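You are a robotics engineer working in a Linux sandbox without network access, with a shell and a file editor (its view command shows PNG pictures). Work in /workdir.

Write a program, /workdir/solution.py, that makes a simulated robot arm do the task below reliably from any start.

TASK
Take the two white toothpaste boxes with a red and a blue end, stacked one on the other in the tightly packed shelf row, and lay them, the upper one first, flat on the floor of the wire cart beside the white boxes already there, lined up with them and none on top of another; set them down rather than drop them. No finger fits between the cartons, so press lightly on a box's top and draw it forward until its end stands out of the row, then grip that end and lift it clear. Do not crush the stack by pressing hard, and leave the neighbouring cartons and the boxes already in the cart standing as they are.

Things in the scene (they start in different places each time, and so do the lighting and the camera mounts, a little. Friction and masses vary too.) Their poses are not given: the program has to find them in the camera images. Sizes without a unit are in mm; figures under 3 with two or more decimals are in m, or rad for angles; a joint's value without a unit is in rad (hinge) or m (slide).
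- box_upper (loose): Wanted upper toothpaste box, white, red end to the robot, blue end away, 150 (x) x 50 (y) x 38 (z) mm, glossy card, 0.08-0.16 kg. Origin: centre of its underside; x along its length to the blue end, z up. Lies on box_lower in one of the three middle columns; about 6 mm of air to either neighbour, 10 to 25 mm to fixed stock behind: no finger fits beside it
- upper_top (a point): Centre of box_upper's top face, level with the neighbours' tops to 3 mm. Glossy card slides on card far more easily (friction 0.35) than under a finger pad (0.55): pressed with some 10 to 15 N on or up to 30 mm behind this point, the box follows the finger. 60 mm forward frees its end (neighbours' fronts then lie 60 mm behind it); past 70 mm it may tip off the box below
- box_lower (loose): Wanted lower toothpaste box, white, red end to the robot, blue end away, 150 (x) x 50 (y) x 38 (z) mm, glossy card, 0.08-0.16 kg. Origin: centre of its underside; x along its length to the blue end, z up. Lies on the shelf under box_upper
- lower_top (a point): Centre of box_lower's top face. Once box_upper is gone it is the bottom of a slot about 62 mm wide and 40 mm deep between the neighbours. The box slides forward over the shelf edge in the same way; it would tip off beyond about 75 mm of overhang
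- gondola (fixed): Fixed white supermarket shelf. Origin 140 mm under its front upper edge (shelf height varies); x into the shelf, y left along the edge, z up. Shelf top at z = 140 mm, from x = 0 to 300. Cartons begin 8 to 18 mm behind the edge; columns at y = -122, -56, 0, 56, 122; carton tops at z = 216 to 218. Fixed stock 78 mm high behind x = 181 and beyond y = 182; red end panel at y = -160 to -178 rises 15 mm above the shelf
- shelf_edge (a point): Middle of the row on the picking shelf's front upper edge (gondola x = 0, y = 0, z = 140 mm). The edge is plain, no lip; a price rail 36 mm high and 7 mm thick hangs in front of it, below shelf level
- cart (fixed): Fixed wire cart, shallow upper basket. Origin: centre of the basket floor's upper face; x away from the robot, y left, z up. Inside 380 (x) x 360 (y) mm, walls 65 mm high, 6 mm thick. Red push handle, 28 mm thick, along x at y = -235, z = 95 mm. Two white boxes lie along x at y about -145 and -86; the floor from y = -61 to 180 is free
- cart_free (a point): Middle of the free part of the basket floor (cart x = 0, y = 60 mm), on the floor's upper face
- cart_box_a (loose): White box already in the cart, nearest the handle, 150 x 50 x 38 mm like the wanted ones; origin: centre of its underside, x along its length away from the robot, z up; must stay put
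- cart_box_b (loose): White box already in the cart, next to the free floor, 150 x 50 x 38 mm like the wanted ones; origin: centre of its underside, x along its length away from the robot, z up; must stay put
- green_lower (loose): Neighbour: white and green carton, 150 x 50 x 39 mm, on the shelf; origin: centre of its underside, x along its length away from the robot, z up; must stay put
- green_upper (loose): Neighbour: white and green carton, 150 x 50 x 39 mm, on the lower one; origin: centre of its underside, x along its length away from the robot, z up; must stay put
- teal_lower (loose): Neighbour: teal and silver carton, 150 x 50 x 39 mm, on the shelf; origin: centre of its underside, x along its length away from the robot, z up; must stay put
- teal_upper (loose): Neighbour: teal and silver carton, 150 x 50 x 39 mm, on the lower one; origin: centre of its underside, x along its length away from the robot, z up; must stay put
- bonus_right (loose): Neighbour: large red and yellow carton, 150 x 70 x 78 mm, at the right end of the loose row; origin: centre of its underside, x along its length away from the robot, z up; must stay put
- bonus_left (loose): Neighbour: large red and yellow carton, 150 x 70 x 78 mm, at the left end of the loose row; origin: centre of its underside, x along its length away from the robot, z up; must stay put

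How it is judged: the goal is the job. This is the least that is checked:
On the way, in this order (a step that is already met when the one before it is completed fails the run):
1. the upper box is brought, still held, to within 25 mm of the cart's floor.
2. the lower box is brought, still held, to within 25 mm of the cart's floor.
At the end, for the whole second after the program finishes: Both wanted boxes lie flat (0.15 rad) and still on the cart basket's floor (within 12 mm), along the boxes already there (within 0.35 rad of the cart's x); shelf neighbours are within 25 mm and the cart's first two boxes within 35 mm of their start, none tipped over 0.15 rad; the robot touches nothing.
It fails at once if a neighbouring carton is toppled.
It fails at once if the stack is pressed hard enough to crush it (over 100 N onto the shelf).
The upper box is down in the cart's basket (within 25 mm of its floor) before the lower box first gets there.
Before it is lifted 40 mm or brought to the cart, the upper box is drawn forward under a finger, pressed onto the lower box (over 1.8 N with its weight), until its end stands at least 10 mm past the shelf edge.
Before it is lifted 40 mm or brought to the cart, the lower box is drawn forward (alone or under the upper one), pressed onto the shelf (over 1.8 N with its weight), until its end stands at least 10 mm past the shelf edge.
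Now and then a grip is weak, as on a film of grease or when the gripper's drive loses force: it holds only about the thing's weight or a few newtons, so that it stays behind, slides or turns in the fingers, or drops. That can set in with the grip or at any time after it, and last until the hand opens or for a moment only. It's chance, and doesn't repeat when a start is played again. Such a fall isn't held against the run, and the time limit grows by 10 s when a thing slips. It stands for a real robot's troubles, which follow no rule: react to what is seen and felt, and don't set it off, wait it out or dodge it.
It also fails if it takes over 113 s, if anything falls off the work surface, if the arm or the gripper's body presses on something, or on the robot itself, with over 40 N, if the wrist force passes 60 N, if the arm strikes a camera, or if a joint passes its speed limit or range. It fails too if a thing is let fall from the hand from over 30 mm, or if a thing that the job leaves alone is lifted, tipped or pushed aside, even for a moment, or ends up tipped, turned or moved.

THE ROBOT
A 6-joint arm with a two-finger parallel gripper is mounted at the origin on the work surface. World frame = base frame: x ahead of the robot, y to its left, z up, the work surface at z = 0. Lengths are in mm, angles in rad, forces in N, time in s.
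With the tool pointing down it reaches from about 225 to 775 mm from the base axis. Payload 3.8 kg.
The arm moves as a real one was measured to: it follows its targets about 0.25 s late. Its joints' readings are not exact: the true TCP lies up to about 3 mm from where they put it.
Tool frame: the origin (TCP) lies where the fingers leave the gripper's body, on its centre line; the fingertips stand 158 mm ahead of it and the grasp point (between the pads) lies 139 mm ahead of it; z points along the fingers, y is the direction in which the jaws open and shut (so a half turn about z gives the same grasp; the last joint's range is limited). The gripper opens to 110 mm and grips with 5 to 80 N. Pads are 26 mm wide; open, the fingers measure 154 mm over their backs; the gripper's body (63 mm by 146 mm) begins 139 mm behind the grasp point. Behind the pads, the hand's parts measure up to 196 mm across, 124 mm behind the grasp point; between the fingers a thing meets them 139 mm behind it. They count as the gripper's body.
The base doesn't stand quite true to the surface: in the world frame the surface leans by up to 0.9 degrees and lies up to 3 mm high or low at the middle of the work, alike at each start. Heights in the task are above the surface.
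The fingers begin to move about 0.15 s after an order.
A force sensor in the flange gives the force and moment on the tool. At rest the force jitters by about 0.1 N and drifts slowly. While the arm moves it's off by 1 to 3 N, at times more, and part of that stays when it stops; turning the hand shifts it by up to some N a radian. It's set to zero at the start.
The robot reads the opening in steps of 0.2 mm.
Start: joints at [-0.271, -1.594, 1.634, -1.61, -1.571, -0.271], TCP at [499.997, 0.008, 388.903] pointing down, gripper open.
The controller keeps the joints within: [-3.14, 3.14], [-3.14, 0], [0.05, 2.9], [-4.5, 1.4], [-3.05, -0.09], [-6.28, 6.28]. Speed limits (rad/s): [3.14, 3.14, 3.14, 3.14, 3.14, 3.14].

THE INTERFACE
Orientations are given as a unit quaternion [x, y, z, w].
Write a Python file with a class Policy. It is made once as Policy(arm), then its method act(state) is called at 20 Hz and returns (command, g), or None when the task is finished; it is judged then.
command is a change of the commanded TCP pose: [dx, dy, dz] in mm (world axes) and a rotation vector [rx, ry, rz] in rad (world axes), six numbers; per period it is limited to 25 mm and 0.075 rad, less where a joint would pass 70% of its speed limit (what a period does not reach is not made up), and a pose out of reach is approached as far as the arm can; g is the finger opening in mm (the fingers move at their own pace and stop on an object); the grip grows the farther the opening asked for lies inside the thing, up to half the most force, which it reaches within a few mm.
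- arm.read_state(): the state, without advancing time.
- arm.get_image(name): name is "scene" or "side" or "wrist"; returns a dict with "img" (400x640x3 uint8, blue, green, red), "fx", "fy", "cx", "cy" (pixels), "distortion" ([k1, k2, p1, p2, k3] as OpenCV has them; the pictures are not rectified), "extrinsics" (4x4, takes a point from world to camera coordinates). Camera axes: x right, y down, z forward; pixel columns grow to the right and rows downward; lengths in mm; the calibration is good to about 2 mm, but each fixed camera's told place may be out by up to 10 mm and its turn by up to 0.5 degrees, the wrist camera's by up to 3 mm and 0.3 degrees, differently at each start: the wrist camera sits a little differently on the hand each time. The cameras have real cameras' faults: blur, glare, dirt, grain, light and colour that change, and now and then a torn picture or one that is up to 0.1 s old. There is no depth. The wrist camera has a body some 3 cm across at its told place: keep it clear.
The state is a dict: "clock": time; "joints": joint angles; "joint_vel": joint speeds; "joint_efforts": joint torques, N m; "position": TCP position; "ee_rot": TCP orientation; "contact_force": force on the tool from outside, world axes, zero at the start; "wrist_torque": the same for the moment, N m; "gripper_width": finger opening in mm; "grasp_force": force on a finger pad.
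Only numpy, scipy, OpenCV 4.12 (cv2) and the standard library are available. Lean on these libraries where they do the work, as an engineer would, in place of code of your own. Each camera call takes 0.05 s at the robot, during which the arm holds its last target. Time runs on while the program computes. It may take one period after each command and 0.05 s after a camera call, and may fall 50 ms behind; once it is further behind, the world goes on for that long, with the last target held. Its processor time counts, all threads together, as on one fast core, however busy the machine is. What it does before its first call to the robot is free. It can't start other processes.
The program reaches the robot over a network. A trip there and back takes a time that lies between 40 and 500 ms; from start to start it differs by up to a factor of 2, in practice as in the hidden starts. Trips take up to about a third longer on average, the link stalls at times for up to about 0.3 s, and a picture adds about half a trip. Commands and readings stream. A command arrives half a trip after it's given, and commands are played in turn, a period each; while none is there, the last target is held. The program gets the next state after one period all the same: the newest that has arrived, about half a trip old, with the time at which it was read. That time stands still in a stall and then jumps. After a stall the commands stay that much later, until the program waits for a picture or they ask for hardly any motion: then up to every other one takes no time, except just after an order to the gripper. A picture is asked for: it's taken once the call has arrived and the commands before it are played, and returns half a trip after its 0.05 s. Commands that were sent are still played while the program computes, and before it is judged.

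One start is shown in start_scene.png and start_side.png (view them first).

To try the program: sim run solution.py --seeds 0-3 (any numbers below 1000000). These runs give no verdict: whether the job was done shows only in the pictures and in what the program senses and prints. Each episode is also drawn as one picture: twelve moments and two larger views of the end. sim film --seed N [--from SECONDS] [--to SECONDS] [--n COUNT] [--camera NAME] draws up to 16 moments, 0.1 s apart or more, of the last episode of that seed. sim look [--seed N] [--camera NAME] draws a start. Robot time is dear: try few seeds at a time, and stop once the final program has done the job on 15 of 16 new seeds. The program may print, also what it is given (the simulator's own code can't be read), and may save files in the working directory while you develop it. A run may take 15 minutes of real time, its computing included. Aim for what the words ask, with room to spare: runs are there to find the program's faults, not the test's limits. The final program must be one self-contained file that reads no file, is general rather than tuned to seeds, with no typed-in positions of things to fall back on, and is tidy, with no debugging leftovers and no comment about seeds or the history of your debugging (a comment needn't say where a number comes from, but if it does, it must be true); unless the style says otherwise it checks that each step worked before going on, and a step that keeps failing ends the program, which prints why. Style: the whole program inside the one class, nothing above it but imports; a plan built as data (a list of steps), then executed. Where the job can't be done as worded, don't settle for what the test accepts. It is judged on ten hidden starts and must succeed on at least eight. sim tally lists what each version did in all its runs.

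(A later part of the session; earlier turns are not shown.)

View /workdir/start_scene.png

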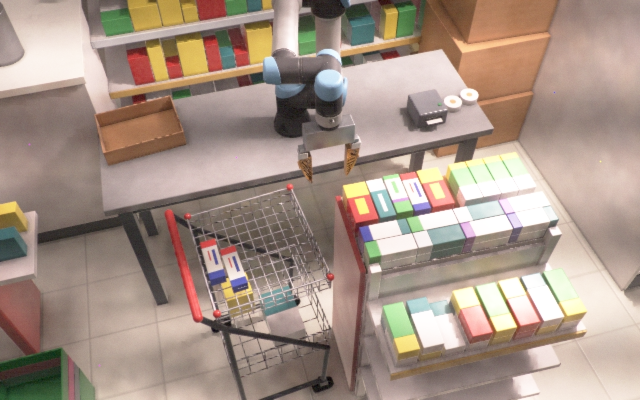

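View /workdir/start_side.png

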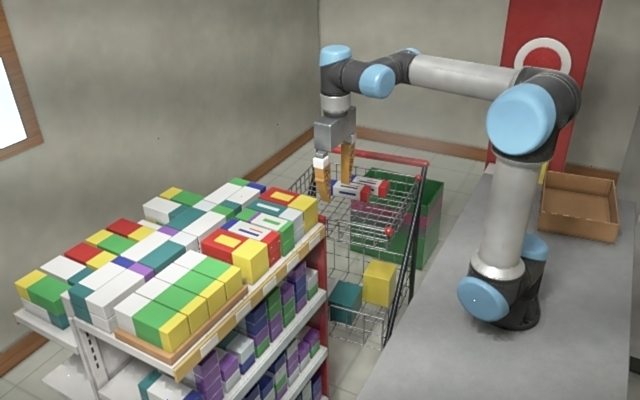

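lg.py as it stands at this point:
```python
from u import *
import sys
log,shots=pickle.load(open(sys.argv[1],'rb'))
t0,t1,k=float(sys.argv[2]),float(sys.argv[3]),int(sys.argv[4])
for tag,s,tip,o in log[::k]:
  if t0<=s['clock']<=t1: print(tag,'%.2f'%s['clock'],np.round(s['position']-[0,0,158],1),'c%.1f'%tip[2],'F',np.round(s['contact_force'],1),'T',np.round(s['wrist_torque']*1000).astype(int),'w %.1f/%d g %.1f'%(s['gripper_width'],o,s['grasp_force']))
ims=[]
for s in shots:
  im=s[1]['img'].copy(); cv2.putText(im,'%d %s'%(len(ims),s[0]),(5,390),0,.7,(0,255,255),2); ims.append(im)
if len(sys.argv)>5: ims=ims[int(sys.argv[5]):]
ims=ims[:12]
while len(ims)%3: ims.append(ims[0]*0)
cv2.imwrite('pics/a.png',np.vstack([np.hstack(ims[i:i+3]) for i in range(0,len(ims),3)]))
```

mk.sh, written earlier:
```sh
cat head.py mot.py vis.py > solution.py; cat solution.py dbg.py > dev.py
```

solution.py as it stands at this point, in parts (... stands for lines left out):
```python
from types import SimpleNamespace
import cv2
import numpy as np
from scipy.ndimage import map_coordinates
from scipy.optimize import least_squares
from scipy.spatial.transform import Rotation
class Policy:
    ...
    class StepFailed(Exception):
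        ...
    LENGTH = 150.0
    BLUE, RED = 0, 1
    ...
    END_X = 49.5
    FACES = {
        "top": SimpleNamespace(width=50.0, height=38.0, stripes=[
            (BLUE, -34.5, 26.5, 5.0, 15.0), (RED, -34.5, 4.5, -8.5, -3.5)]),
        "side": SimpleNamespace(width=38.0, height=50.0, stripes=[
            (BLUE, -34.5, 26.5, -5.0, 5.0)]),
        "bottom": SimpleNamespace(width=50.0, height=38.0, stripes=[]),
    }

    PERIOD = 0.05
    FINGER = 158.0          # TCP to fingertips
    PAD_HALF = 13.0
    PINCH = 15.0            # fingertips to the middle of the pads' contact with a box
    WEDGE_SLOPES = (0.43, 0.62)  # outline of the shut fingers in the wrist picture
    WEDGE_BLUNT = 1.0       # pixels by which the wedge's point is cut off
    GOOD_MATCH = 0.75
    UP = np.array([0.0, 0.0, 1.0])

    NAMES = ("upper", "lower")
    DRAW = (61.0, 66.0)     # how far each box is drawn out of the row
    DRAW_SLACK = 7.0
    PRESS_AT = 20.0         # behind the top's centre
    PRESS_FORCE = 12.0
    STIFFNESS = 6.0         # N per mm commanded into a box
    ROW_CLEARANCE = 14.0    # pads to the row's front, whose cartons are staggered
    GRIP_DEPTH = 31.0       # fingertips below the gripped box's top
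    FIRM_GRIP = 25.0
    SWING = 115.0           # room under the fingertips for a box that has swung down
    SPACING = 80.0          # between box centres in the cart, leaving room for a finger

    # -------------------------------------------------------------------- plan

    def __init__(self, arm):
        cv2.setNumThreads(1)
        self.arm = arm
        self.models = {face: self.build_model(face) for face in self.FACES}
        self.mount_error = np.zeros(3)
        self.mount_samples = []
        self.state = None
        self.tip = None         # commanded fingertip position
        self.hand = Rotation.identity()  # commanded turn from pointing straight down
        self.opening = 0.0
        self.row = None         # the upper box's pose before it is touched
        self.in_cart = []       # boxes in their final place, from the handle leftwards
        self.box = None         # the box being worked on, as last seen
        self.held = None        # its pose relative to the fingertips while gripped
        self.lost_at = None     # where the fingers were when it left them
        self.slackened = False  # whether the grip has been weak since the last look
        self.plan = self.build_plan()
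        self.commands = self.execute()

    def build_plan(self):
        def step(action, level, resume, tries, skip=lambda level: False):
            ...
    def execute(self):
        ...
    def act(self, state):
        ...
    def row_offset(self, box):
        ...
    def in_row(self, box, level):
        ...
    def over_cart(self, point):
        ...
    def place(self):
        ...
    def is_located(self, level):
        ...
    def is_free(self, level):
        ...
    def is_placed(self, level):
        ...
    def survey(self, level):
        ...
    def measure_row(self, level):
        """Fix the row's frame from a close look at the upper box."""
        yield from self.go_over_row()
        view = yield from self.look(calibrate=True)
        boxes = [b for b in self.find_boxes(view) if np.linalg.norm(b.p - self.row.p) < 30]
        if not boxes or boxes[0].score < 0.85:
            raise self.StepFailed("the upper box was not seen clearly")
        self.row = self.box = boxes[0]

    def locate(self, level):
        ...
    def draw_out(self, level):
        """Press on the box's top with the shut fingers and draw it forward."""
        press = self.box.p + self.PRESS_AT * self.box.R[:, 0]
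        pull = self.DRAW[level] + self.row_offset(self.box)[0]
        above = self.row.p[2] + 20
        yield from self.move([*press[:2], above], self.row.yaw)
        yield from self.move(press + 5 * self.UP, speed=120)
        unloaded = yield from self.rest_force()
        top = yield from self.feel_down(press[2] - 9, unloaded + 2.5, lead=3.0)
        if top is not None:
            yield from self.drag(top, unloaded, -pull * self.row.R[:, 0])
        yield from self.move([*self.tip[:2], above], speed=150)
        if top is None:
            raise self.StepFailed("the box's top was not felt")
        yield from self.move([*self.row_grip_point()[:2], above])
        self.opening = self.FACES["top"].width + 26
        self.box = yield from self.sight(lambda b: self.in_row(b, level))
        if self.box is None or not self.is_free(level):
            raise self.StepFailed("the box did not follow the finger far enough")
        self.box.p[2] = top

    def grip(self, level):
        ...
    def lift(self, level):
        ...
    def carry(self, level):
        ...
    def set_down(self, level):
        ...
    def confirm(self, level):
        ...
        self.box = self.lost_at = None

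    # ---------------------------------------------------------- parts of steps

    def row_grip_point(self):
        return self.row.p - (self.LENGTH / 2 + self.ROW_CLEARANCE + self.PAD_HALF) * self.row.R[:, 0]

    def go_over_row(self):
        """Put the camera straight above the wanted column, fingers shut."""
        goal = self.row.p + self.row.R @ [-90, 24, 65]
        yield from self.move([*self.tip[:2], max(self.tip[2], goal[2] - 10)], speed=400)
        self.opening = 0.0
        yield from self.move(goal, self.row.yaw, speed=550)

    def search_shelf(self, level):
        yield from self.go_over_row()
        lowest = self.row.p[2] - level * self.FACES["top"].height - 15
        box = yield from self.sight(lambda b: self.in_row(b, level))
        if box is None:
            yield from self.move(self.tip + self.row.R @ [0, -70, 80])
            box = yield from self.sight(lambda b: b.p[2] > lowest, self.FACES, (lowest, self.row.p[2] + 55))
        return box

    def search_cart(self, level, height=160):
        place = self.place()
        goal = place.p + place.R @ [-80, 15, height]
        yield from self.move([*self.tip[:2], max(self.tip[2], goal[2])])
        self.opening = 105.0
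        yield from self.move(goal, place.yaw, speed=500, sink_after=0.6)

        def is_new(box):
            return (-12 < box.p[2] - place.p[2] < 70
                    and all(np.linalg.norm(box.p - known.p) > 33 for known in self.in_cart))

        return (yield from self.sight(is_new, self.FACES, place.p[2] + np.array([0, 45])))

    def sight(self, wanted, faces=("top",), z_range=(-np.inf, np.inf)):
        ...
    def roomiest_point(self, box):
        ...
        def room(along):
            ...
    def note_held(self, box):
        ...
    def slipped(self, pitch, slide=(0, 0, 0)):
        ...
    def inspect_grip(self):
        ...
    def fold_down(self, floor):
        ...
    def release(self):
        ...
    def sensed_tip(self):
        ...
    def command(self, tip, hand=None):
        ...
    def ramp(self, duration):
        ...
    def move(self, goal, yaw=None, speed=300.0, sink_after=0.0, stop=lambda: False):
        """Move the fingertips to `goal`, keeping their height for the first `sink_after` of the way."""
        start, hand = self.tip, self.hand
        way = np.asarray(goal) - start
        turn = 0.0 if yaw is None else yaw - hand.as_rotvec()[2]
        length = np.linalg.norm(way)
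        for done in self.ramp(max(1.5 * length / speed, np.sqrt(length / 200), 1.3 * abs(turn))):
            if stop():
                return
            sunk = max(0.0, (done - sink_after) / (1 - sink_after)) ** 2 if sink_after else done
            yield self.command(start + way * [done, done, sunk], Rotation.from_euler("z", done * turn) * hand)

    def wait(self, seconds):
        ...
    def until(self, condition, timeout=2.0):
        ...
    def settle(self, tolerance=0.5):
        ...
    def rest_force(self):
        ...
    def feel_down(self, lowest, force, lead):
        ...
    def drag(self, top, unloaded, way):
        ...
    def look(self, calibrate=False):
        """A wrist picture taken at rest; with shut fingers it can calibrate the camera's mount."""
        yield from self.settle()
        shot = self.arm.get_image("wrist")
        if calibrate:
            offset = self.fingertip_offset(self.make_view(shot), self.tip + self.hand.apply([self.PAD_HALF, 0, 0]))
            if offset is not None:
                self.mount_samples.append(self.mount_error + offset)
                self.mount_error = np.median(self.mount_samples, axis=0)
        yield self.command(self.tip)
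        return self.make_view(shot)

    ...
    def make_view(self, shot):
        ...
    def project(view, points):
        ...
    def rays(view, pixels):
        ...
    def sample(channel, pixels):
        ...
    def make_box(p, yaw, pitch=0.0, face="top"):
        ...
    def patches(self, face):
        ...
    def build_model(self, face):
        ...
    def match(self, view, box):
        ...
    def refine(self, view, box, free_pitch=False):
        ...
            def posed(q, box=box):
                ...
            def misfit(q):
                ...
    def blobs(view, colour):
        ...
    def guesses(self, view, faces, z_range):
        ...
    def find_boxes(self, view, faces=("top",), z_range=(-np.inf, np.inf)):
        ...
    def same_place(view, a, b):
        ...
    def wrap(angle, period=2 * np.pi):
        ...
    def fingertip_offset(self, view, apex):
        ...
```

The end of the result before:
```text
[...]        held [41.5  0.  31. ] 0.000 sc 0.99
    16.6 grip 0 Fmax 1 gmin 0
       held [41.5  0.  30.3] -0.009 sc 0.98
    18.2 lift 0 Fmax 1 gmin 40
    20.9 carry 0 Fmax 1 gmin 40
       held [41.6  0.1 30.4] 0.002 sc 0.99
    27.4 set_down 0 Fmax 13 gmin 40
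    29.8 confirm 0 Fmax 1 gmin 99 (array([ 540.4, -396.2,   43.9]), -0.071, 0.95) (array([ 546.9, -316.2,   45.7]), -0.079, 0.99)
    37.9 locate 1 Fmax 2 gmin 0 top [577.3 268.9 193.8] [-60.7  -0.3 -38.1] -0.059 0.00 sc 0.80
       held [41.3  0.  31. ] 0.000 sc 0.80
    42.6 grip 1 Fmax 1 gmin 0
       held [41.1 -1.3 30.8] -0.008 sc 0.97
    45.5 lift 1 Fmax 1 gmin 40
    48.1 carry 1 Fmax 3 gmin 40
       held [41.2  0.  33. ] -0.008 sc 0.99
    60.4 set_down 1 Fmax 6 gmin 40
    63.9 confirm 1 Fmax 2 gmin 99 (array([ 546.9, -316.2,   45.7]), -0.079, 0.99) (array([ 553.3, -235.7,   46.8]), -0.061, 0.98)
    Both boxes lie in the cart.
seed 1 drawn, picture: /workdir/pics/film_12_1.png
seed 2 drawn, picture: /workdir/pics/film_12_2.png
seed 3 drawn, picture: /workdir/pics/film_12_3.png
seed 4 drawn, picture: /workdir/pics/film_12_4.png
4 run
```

```bash
cd /workdir; python3 lg.py d/r10112.pkl 32 62 10 4
```

View /workdir/pics/a.png

View /workdir/pics/film_12_4.png

```text
locate 32.14 [507.7 -40.5 291.3] c295.9 F [-0.4  1.7 -1.8] T [-20  -1   0] w 0.4/0 g 0.0
locate 32.63 [538.3 184.1 295.8] c296.9 F [-0.2  1.1  0.7] T [140 -22   7] w 0.4/0 g 0.0
locate 33.14 [549.1 288.2 296.8] c296.9 F [ 1.1  0.8 -0. ] T [ 90 -34   8] w 0.4/0 g 0.0
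locate 33.64 [549.5 293.2 296.9] c296.9 F [ 1.1  0.  -0.4] T [ 16 -10   4] w 0.4/0 g 0.0
locate 34.12 [549.5 293.3 296.9] c296.9 F [ 0.7  0.1 -0. ] T [ 10 -10  -7] w 0.4/0 g 0.0
locate 35.30 [549.5 293.2 296.9] c296.9 F [ 0.6  0.2 -0.2] T [ 14 -11   2] w 0.4/0 g 0.0
locate 35.79 [549.5 293.3 296.9] c296.9 F [ 0.7  0.2 -0.4] T [20 -8  3] w 0.4/0 g 0.0
locate 36.30 [549.5 293.3 296.9] c296.9 F [ 0.7  0.2 -0.2] T [  9 -18   6] w 0.4/0 g 0.0
locate 36.79 [549.5 293.3 296.9] c296.9 F [ 0.6  0.1 -0.4] T [  5 -19   0] w 0.4/0 g 0.0
grip 37.89 [549.5 293.3 296.9] c295.7 F [ 0.9  0.3 -0.3] T [ 14 -12   0] w 0.4/76 g 0.0
grip 38.57 [549.2 292.7 295.7] c246.9 F [0.7 0.5 0.1] T [ 60 -34   2] w 9.6/76 g 0.0
grip 39.10 [537.9 272.6 253.6] c226.8 F [ 1.3  0.3 -0.1] T [  1 -10   5] w 76.0/76 g 0.0
grip 39.59 [536.  269.5 232.9] c173.9 F [ 1.1  0.3 -0. ] T [ 17 -13  -3] w 76.0/76 g 0.0
grip 40.09 [536.  269.5 185. ] c162.8 F [0.2 0.3 0.1] T [ 8 -7 11] w 76.0/76 g 0.0
grip 40.60 [535.8 269.4 163.5] c162.8 F [0.6 0.1 0.6] T [ 12 -12   9] w 76.0/76 g 0.0
grip 41.10 [535.8 269.4 162.8] c162.8 F [ 0.7 -0.1  0.6] T [  2 -27  11] w 76.0/76 g 0.0
grip 41.60 [535.8 269.4 162.8] c162.8 F [0.7 0.2 0.4] T [ 22 -35 -16] w 76.0/76 g 0.0
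grip 42.11 [535.8 269.4 162.8] c162.8 F [0.7 0.3 0.6] T [ 11 -21  -1] w 76.0/40 g 0.0
grip 42.58 [535.8 269.4 162.8] c162.8 F [1.  0.3 0.6] T [ 49 -29  -6] w 48.0/40 g 40.0
lift 43.09 [535.8 269.5 162.8] c176.8 F [1.1 0.3 0.2] T [ 57 -79  -2] w 48.0/40 g 40.0
lift 43.58 [535.8 269.4 175.2] c176.8 F [ 1.1  0.4 -0.6] T [23  8  3] w 48.0/40 g 40.0
lift 44.11 [535.8 269.4 176.7] c176.8 F [ 0.8  0.7 -1.6] T [23 11  3] w 48.0/40 g 40.0
lift 44.59 [535.8 269.4 176.7] c176.8 F [ 1.   0.6 -1.4] T [18 13  3] w 48.0/40 g 40.0
carry 45.56 [535.8 269.4 176.7] c182.1 F [ 0.7  0.8 -1.6] T [27 17  4] w 48.0/40 g 40.0
carry 46.05 [535.8 269.4 181.4] c294.7 F [-0.5  0.8 -2. ] T [29 55 10] w 48.0/40 g 40.0
carry 46.56 [537.3 269.8 278.1] c346.9 F [ 0.2  0.6 -0.6] T [10 20  5] w 48.0/40 g 40.0
carry 47.05 [535.7 260.  343.6] c346.9 F [ 0.2  0.7 -1.8] T [128  53   4] w 48.0/40 g 40.0
carry 47.56 [531.8 136.3 347.1] c309.1 F [-0.9 -0.2 -1.6] T [-212    5   17] w 48.0/40 g 40.0
carry 48.05 [524.2 -51.  337. ] c160.7 F [0.1 0.9 2.7] T [-19  10   1] w 48.0/40 g 40.0
set_down 48.56 [ 515.7 -211.7  194.9] c160.7 F [ 0.1 -1.8 -2.3] T [-257   25  -11] w 48.0/40 g 40.0
set_down 49.06 [ 512.  -232.2  162.6] c160.7 F [ 0.2  0.8 -0.3] T [14 22 10] w 48.0/40 g 40.0
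set_down 49.53 [ 511.9 -232.6  162. ] c160.7 F [ 0.9  0.6 -0.4] T [38 13 -3] w 48.0/40 g 40.0
set_down 50.03 [ 511.9 -232.6  162. ] c160.7 F [ 0.8  0.9 -0.1] T [27 20  3] w 48.0/40 g 40.0
set_down 50.95 [ 511.9 -232.6  162. ] c120.7 F [ 0.7  1.1 -0.6] T [46  6  3] w 48.0/40 g 40.0
set_down 51.52 [ 512.  -234.1  135.1] c27.3 F [ 0.2  0.8 -0.3] T [ 8 17 -5] w 48.0/40 g 40.0
set_down 52.02 [ 512.2 -234.3   44.9] c18.7 F [ 1.1  0.9 -1. ] T [ 9 42 -2] w 48.0/40 g 40.0
set_down 52.50 [ 511.7 -233.9   20.7] c18.7 F [ 0.6  0.5 -0.9] T [ 8 14  2] w 48.0/40 g 40.0
set_down 53.02 [ 511.7 -233.9   20. ] c18.7 F [ 0.6  0.3 -0.9] T [17 17 -3] w 48.0/40 g 40.0
set_down 53.50 [ 511.7 -233.9   20. ] c18.7 F [ 0.5  0.  -0.4] T [-3 21 -8] w 48.0/40 g 40.0
set_down 54.02 [ 511.7 -233.9   20. ] c18.1 F [ 0.5  0.  -0.3] T [ 1  1 -7] w 48.0/40 g 40.0
set_down 54.51 [ 511.7 -233.9   19.6] c17.6 F [ 0.5  0.5 -0.5] T [23 17 -8] w 48.0/40 g 40.0
set_down 55.02 [ 511.7 -233.9   19. ] c17.0 F [-0.   0.6 -0.3] T [28 19 12] w 48.0/40 g 40.0
set_down 55.52 [ 511.7 -233.9   18.5] c16.5 F [ 0.1  0.6 -0.5] T [28 31  2] w 48.0/40 g 40.0
set_down 56.02 [ 511.7 -233.9   17.9] c15.9 F [ 0.4  0.7 -0.2] T [28 20  2] w 48.0/40 g 40.0
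set_down 56.52 [ 511.7 -233.9   17.2] c15.3 F [ 0.6  0.4 -0.9] T [25 21 12] w 48.0/40 g 40.0
set_down 56.95 [ 511.7 -233.9   16.8] c14.8 F [ 0.5  0.2 -0.9] T [ 8  8 -5] w 48.0/40 g 40.0
set_down 57.51 [ 511.7 -233.9   16.1] c14.1 F [ 0.8  0.3 -0.7] T [18  5  4] w 48.0/40 g 40.0
set_down 58.01 [ 511.7 -233.9   15.5] c13.5 F [ 0.7  0.6 -0.3] T [17  2  9] w 48.0/40 g 40.0
set_down 58.48 [ 511.7 -233.9   15. ] c13.0 F [ 0.3  0.4 -0.6] T [ 3 20  1] w 48.0/40 g 40.0
set_down 58.96 [ 511.7 -233.9   14.4] c12.4 F [ 0.7  0.5 -0. ] T [24  7  1] w 48.0/40 g 40.0
set_down 59.52 [ 511.8 -234.    14.1] c13.8 F [-0.1  1.5  4.9] T [149 297  12] w 48.0/60 g 40.0
set_down 59.95 [ 511.8 -234.    15. ] c30.0 F [0.6 0.4 0.3] T [19 -7  7] w 59.8/60 g 0.0
confirm 60.51 [ 511.7 -233.9   23.8] c76.6 F [-0.8  0.5 -0.6] T [-1  1 -1] w 60.0/60 g 0.0
confirm 61.02 [ 511.9 -234.    69.3] c115.7 F [ 0.7  0.8 -0.8] T [17 -9 21] w 60.0/105 g 0.0
confirm 61.52 [ 507.  -231.8  114.1] c115.7 F [ 1.1 -1.5 -0.3] T [-55 -91 -12] w 97.0/105 g 0.0
```

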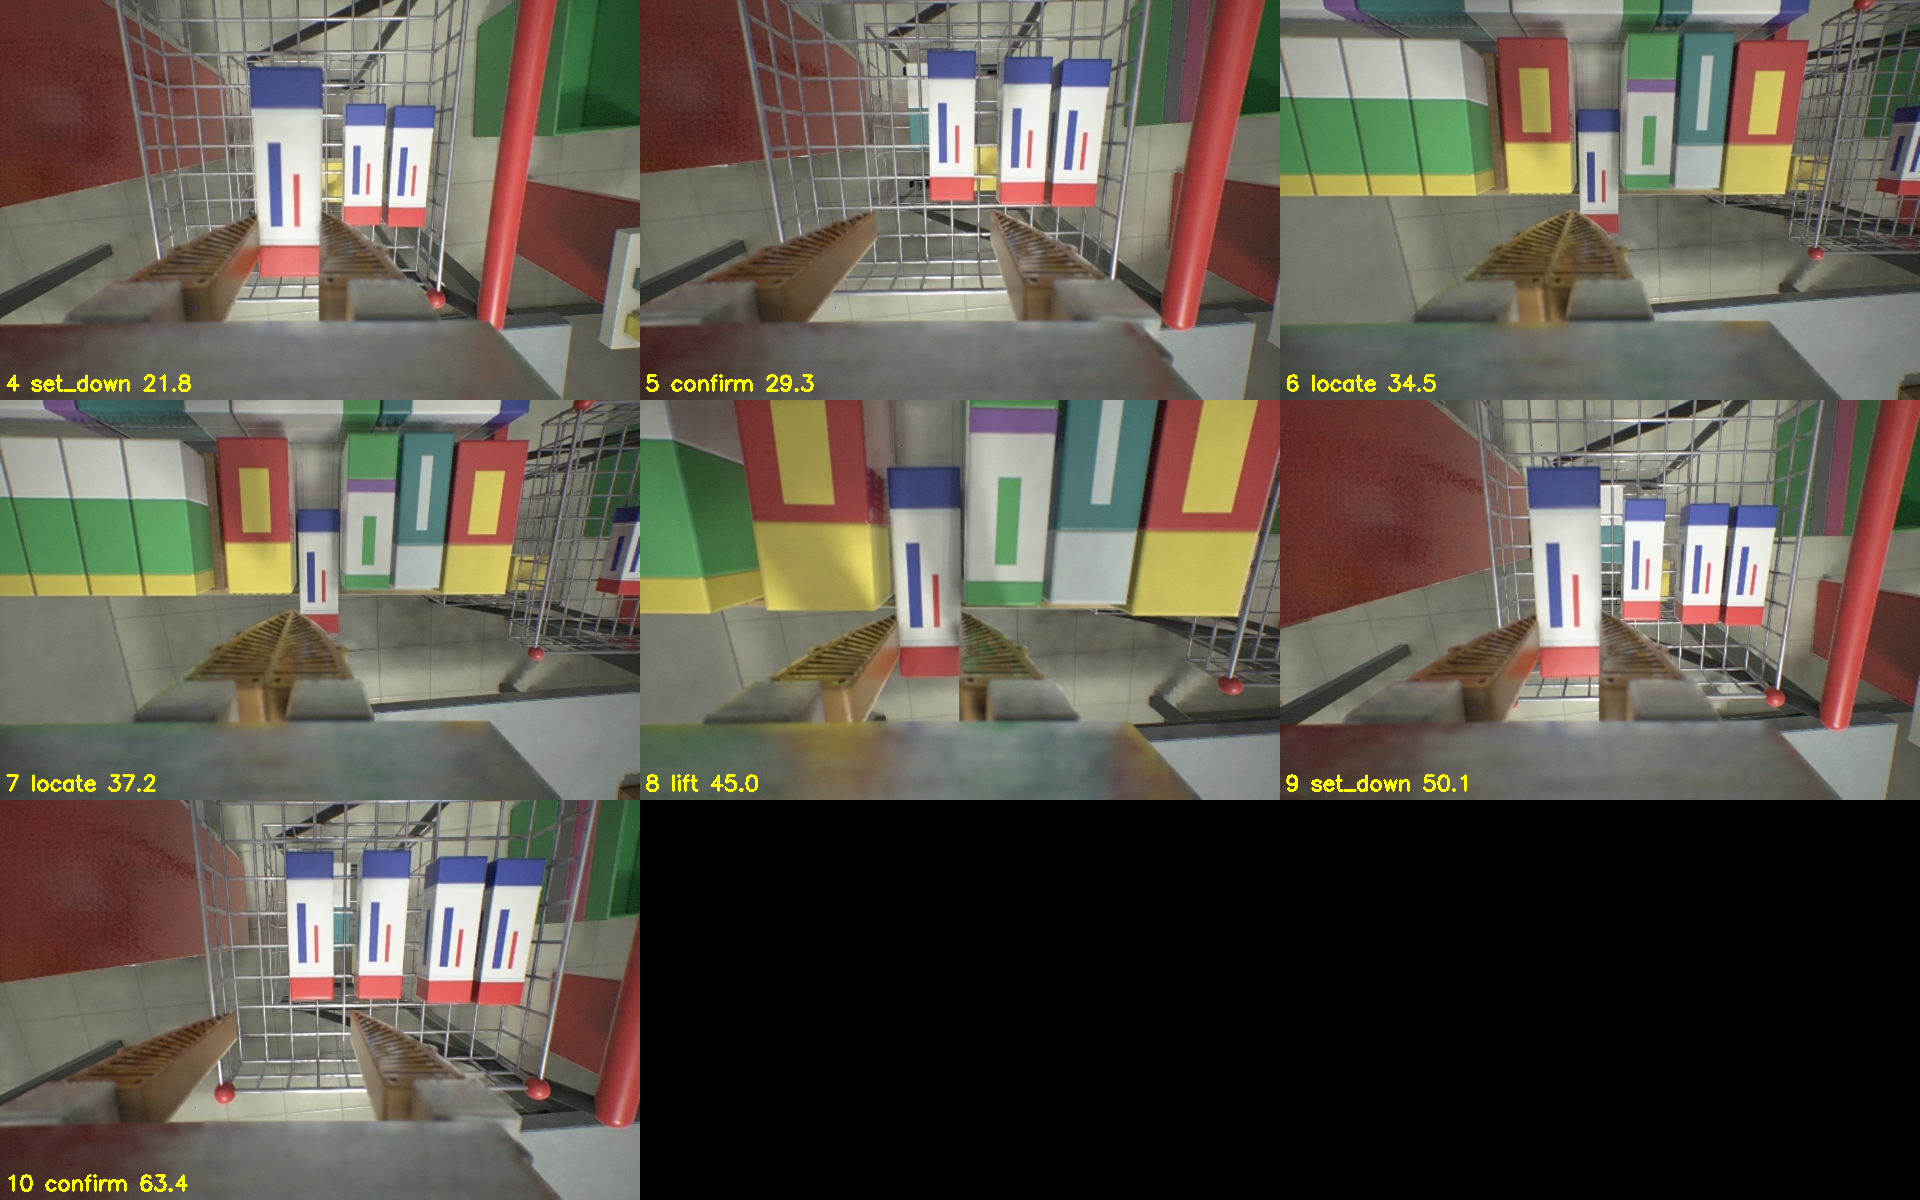

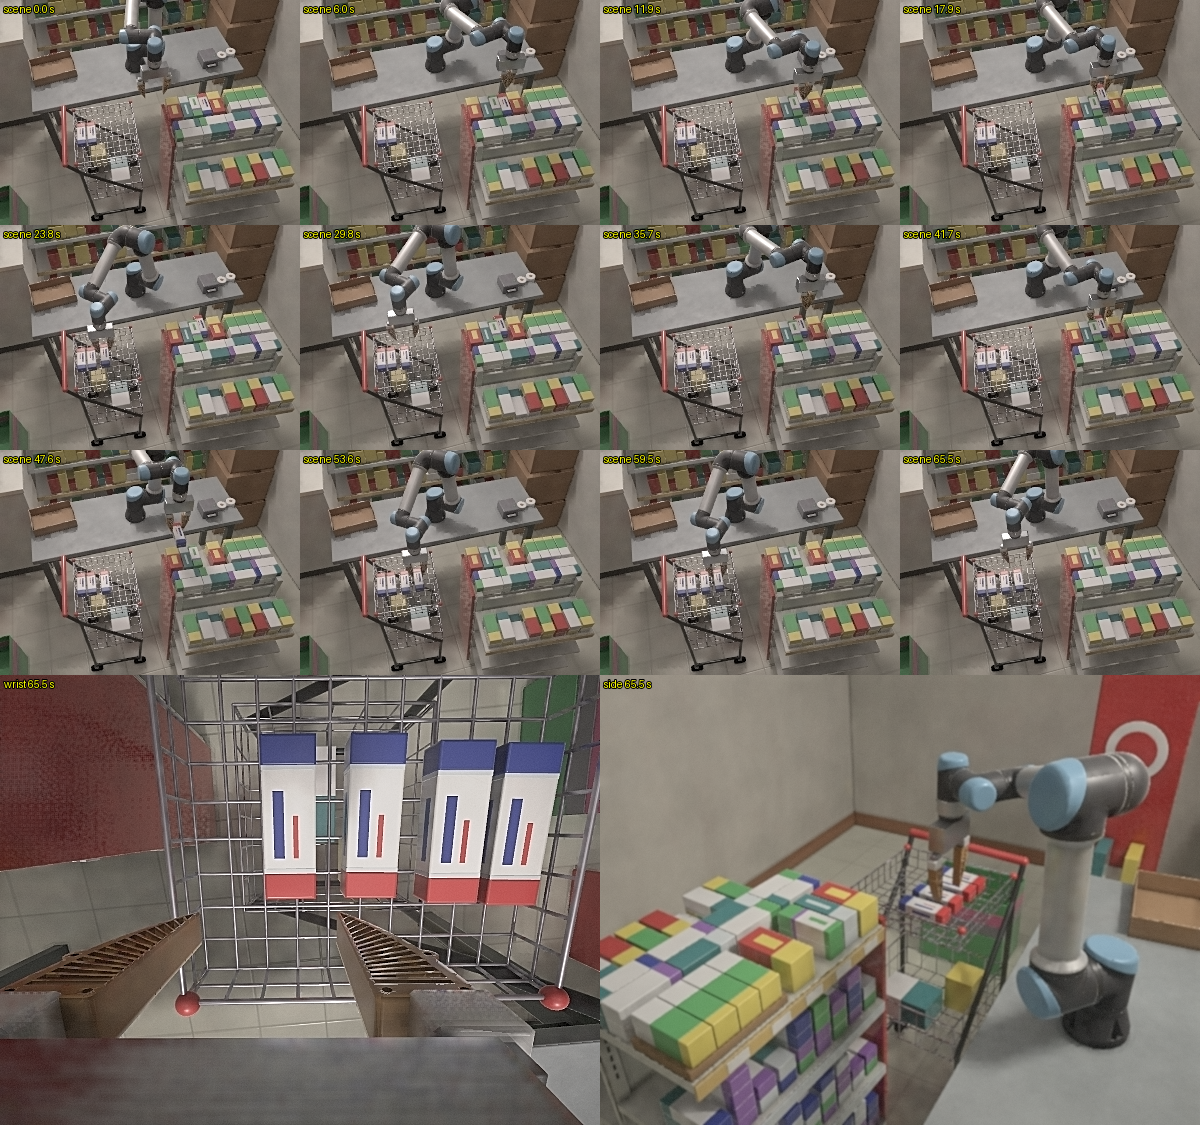

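```bash
cd /workdir; python3 - <<'E'
s=open('mot.py').read()
def rep(a,b):
    global s
    assert s.count(a)==1,(s.count(a),a)
    s=s.replace(a,b)
rep('''        length = np.linalg.norm(way)
        for done in self.ramp(max(1.5 * length / speed, np.sqrt(length / 200), 1.3 * abs(turn))):
            if stop():
                return
            sunk = max(0.0, (done - sink_after) / (1 - sink_after)) ** 2 if sink_after else done
            yield self.command(start + way * [done, done, sunk], Rotation.from_euler("z", done * turn) * hand)
''','''        u = np.linspace(0, 1, 50)
        sunk = np.clip((u - sink_after) / (1 - sink_after), 0, 1) ** 2 if sink_after else u
        path = start + way * np.c_[u, u, sunk]
        run = np.r_[0, np.cumsum(np.linalg.norm(np.diff(path, axis=0), axis=1))]
        for done in self.ramp(max(1.5 * run[-1] / speed, np.sqrt(run[-1] / 200), 1.3 * abs(turn))):
            if stop():
                return
            tip = np.array([np.interp(done * run[-1], run, axis) for axis in path.T])
            yield self.command(tip, Rotation.from_euler("z", done * turn) * hand)
''')
s=s.replace("speed=500","speed=self.FAST").replace("speed=550","speed=self.FAST").replace("speed=400","speed=self.FAST")
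rep('''    GOOD_MATCH = 0.75
''','''    GOOD_MATCH = 0.75
    FAST = 480.0            # mm/s, just under the controller's limit
''')
rep('''        yield from self.go_over_row()
        view =''','''        yield from self.go_over_row([-90, 24, 65])
        view =''')
rep('''    def go_over_row(self):
        """Put the camera straight above the wanted column, fingers shut."""
        goal = self.row.p + self.row.R @ [-90, 24, 65]
        yield from self.move([*self.tip[:2], max(self.tip[2], goal[2] - 10)], speed=self.FAST)
        self.opening = 0.0
''','''    def go_over_row(self, offset):
        """Rise, then cross to `offset` in the row's frame."""
        goal = self.row.p + self.row.R @ offset
        yield from self.move([*self.tip[:2], max(self.tip[2], goal[2])], speed=self.FAST)
''')
rep('''        yield from self.go_over_row()
        lowest''','''        yield from self.go_over_row([-95, 10, 55])
        self.opening = self.WIDE
        lowest''')
rep("self.opening = 105.0","self.opening = self.WIDE")
rep('''    FIRM_GRIP = 25.0
''','''    FIRM_GRIP = 25.0
    WIDE = 105.0            # opening that keeps the fingers out of the camera's way
''')
rep('''        yield from self.move([*press[:2], above], self.row.yaw)
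''','''        self.opening = 0.0
        yield from self.move([*press[:2], above], self.row.yaw)
        yield from self.until(lambda: self.state["gripper_width"] < 10)
''')
rep('''        yield from self.settle()
        shot =''','''        yield from self.settle()
        if np.linalg.norm(self.sensed_tip() - self.tip) > 0.5 and np.linalg.norm(self.state["contact_force"]) < 5:
            self.tip = self.sensed_tip()  # the controller cut a command short
        shot =''')
open('mot.py','w').write(s)
E
cat > inj.py <<'E'

def inject(s,c):
    s.used=getattr(s,'used',{})
    for i,(tag,level,k0,n,w) in enumerate(FAULTS.get(s.id,[])):
        if i not in s.used and s.tag==tag and s.level==level and len(s.log)-s.k0>=k0:
            s.used[i]=len(s.log); print('   INJECT',tag,w,s.state['clock'])
        if i in s.used and len(s.log)-s.used[i]<n:
            if c[1]>55: s.used[i]=-10000
            else: c=(c[0],w)
    return c
Policy.inject=inject
E
sh mk.sh; (cat dev.py inj.py; echo "FAULTS={11532:[('carry',0,30,14,49.75),('lift',1,0,200,49.8)],9239:[('carry',0,40,400,49.7),('set_down',1,4,6,56)],9826:[('carry',0,30,5,49.8),('carry',1,9,6,56)]}") > devi.py; sim run devi.py --seeds 0-2
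```

```text
seed 0: ran (62.71 s, 0.39 s of it while the program computed)
  peaks (forces smoothed over 0.04 s; joint_speed as a share of its limit): {'wrist_N': 14.09, 'joint_speed': 0.29}
  printed:
    id 9826
    2.4 survey 0 Fmax 0 gmin 0 (array([ 582.3, -409.8,   45.1]), 0.068, 0.94) (array([ 635. , -347.8,   47.9]), 0.038, 0.95)
    4.8 measure_row 0 Fmax 1 gmin 0 top [613.4 131.4 195. ] [0. 0. 0.] -0.084 0.00 sc 0.98 [array([-0.2, -1.9,  0. ]), array([-2. , -2.8,  0. ])]
    14.0 draw_out 0 Fmax 14 gmin 0 top [552.8 135.1 193.7] [-60.7  -1.4  -1.3] -0.073 0.00 sc 0.96
       held [41.3  0.  31. ] 0.000 sc 0.96
    16.6 grip 0 Fmax 1 gmin 0
       held [41.6  0.2 32.6] 0.014 sc 0.94
    18.0 lift 0 Fmax 1 gmin 40
       INJECT carry 49.8 19.475
    20.4 carry 0 Fmax 1 gmin 2
       held [43.4  0.5 28. ] 0.136 sc 0.98
    28.7 set_down 0 Fmax 7 gmin 40
    31.2 confirm 0 Fmax 1 gmin 99 (array([ 635. , -347.8,   47.9]), 0.038, 0.95) (array([ 631.6, -267.5,   49. ]), 0.057, 0.97)
    35.0 locate 1 Fmax 1 gmin 99 top [555.  135.3 159.7] [-58.6  -1.  -35.3] -0.077 0.00 sc 0.97
       held [43.4 -0.  31. ] 0.000 sc 0.97
    38.0 grip 1 Fmax 1 gmin 0
       held [43.4  0.2 29. ] 0.008 sc 0.95
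    39.6 lift 1 Fmax 1 gmin 40
       INJECT carry 56 39.9917
    42.0 carry 1 Fmax 2 gmin 0
    42.0 s: carry (lower box) failed: the box fell from the fingers; trying again
    45.4 locate 1 Fmax 1 gmin 0 top [531.6 145.6 159.6] [-82.7   7.3 -35.4] -0.259 0.00 sc 0.98
       held [19.3  0.  31. ] 0.000 sc 0.98
    48.4 grip 1 Fmax 1 gmin 0
       held [19.5  0.4 28.6] 0.015 sc 0.96
    49.9 lift 1 Fmax 1 gmin 40
    52.4 carry 1 Fmax 1 gmin 40
       held [19.7  0.4 29.8] -0.000 sc 0.98
    58.7 set_down 1 Fmax 12 gmin 40
    61.2 confirm 1 Fmax 1 gmin 99 (array([ 631.6, -267.5,   49. ]), 0.057, 0.97) (array([ 627.5, -186.9,   50. ]), 0.055, 0.97)
    Both boxes lie in the cart.
seed 1: ran (64.98 s, 0.41 s of it while the program computed)
  peaks (forces smoothed over 0.04 s; joint_speed as a share of its limit): {'wrist_N': 29.73, 'joint_speed': 0.3}
  printed:
    id 11532
    2.1 survey 0 Fmax 1 gmin 0 (array([ 558.8, -455.9,   45.8]), -0.004, 0.94) (array([ 551.3, -395.4,   46.4]), 0.021, 0.93)
    4.6 measure_row 0 Fmax 1 gmin 0 top [609.  265.1 200.8] [0. 0. 0.] 0.107 0.00 sc 0.96 [array([ 2.5, -1.7,  0. ]), array([ 1.3, -2.3,  0. ])]
    13.4 draw_out 0 Fmax 13 gmin 0 top [548.8 257.3 199.2] [-60.7  -1.3  -1.6] 0.114 0.00 sc 0.99
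       held [41.3  0.  31. ] 0.000 sc 0.99
    15.5 grip 0 Fmax 2 gmin 0
       held [41.4  0.1 31.9] 0.001 sc 0.98
    16.9 lift 0 Fmax 1 gmin 40
       INJECT carry 49.75 18.325
    19.7 carry 0 Fmax 0 gmin 3
       held [41.4  0.2 32.1] -0.002 sc 0.96
    25.6 set_down 0 Fmax 13 gmin 40
    27.7 confirm 0 Fmax 1 gmin 99 (array([ 551.3, -395.4,   46.4]), 0.021, 0.93) (array([ 551.1, -315.1,   47.5]), 0.008, 0.98)
    31.5 locate 1 Fmax 1 gmin 99 top [549.4 257.4 162.7] [-60.1  -1.3 -38.1] 0.111 0.00 sc 0.98
       held [41.9 -0.  31. ] 0.000 sc 0.98
    34.4 grip 1 Fmax 2 gmin 0
       INJECT lift 49.8 34.4083
       held [43.2  0.2 25.5] 0.116 sc 0.98
    38.8 lift 1 Fmax 4 gmin 2
    38.8 s: lift (lower box) failed: the box slipped in the fingers; trying again
    41.0 locate 1 Fmax 1 gmin 99 top [549.5 258.  162.9] [-60.   -0.7 -38. ] 0.114 0.00 sc 0.98
    44.9 grip 1 Fmax 2 gmin 0
    44.9 s: grip (lower box) failed: poor grip (7 N at 50 mm); trying again
    46.9 locate 1 Fmax 2 gmin 99 top [549.4 258.4 162.9] [-60.   -0.3 -37.9] 0.112 0.00 sc 0.98
       held [42.  0. 31.] 0.000 sc 0.98
    49.8 grip 1 Fmax 2 gmin 0
       held [42.2  0.2 29.8] 0.011 sc 0.98
    51.1 lift 1 Fmax 1 gmin 40
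    53.8 carry 1 Fmax 1 gmin 14
       held [43.2  0.4 23. ] 0.114 sc 0.96
    61.3 set_down 1 Fmax 29 gmin 40
    63.5 confirm 1 Fmax 1 gmin 99 (array([ 551.1, -315.1,   47.5]), 0.008, 0.98) (array([ 551.6, -235.4,   48.4]), 0.01, 0.98)
    Both boxes lie in the cart.
seed 2: ran (103.17 s, 0.05 s of it while the program computed)
  peaks (forces smoothed over 0.04 s; joint_speed as a share of its limit): {'wrist_N': 13.59, 'joint_speed': 0.3}
  printed:
    id 9239
    2.2 survey 0 Fmax 1 gmin 0 (array([ 569.7, -430.9,   44.4]), -0.081, 0.95) (array([ 548. , -370.3,   45.7]), -0.125, 0.95)
    4.5 measure_row 0 Fmax 1 gmin 0 top [597.2 245.5 226.1] [0. 0. 0.] -0.073 0.00 sc 0.99 [array([ 0.4, -1.9,  0. ]), array([-0.4, -1.9,  0. ])]
    13.3 draw_out 0 Fmax 13 gmin 0 top [536.6 249.2 225.5] [-60.7  -0.7  -0.6] -0.071 0.00 sc 0.95
       held [41.3 -0.  31. ] 0.000 sc 0.95
    15.5 grip 0 Fmax 2 gmin 0
       held [41.4 -0.4 30.9] 0.004 sc 0.85
    16.8 lift 0 Fmax 1 gmin 40
       INJECT carry 49.7 18.7667
    19.6 carry 0 Fmax 1 gmin 4
       held [41.5 -0.3 31. ] 0.013 sc 0.95
    25.8 set_down 0 Fmax 8 gmin 4
    28.1 confirm 0 Fmax 1 gmin 99 (array([ 548. , -370.3,   45.7]), -0.125, 0.95) (array([ 556.4, -290.8,   46.4]), -0.102, 0.98)
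    32.0 locate 1 Fmax 1 gmin 99 top [537.2 249.  188.6] [-60.1  -0.9 -37.6] -0.070 0.00 sc 0.91
       held [41.9  0.  31. ] 0.000 sc 0.91
    34.8 grip 1 Fmax 1 gmin 0
       held [41.6 -0.5 29.8] -0.001 sc 0.92
    36.2 lift 1 Fmax 1 gmin 40
    38.9 carry 1 Fmax 0 gmin 40
       INJECT set_down 56 39.05
    40.2 set_down 1 Fmax 0 gmin 0
    40.2 s: set_down (lower box) failed: the box fell from the fingers; trying again
    42.3 locate 1 Fmax 1 gmin 0 top [ 552.3 -217.2   47.7] [ -11.1 -464.7 -178.4] 0.088 0.00 sc 0.97
       held [-45.   0.  31.] 0.000 sc 0.97
    50.2 grip 1 Fmax 2 gmin 0
    55.0 lift 1 Fmax 1 gmin 40
    55.0 s: lift (lower box) failed: the box slipped in the fingers; trying again
    57.9 locate 1 Fmax 1 gmin 99 top [ 552.1 -216.9   47.1] [ -11.2 -464.5 -179. ] 0.088 0.00 sc 0.98
       held [-45.   0.  31.] 0.000 sc 0.98
    65.7 grip 1 Fmax 2 gmin 0
    70.6 lift 1 Fmax 1 gmin 40
    70.6 s: lift (lower box) failed: the box slipped in the fingers; trying again
    73.4 locate 1 Fmax 1 gmin 99 top [ 552.2 -216.7   47.6] [ -11.2 -464.2 -178.5] 0.089 0.00 sc 0.97
       held [-45.   0.  31.] 0.000 sc 0.97
    81.3 grip 1 Fmax 1 gmin 0
    86.2 lift 1 Fmax 1 gmin 40
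    86.2 s: lift (lower box) failed: the box slipped in the fingers; trying again
    89.0 locate 1 Fmax 1 gmin 99 top [ 552.  -216.5   47.6] [ -11.3 -464.  -178.5] 0.089 0.00 sc 0.97
       held [-45.  -0.  31.] 0.000 sc 0.97
    96.8 grip 1 Fmax 2 gmin 0
    101.7 lift 1 Fmax 1 gmin 40
    101.7 s: lift (lower box) failed: the box slipped in the fingers; giving up
seed 0 drawn, picture: /workdir/pics/film_15_0.png
seed 1 drawn, picture: /workdir/pics/film_15_1.png
seed 2 drawn, picture: /workdir/pics/film_15_2.png
3 run
```

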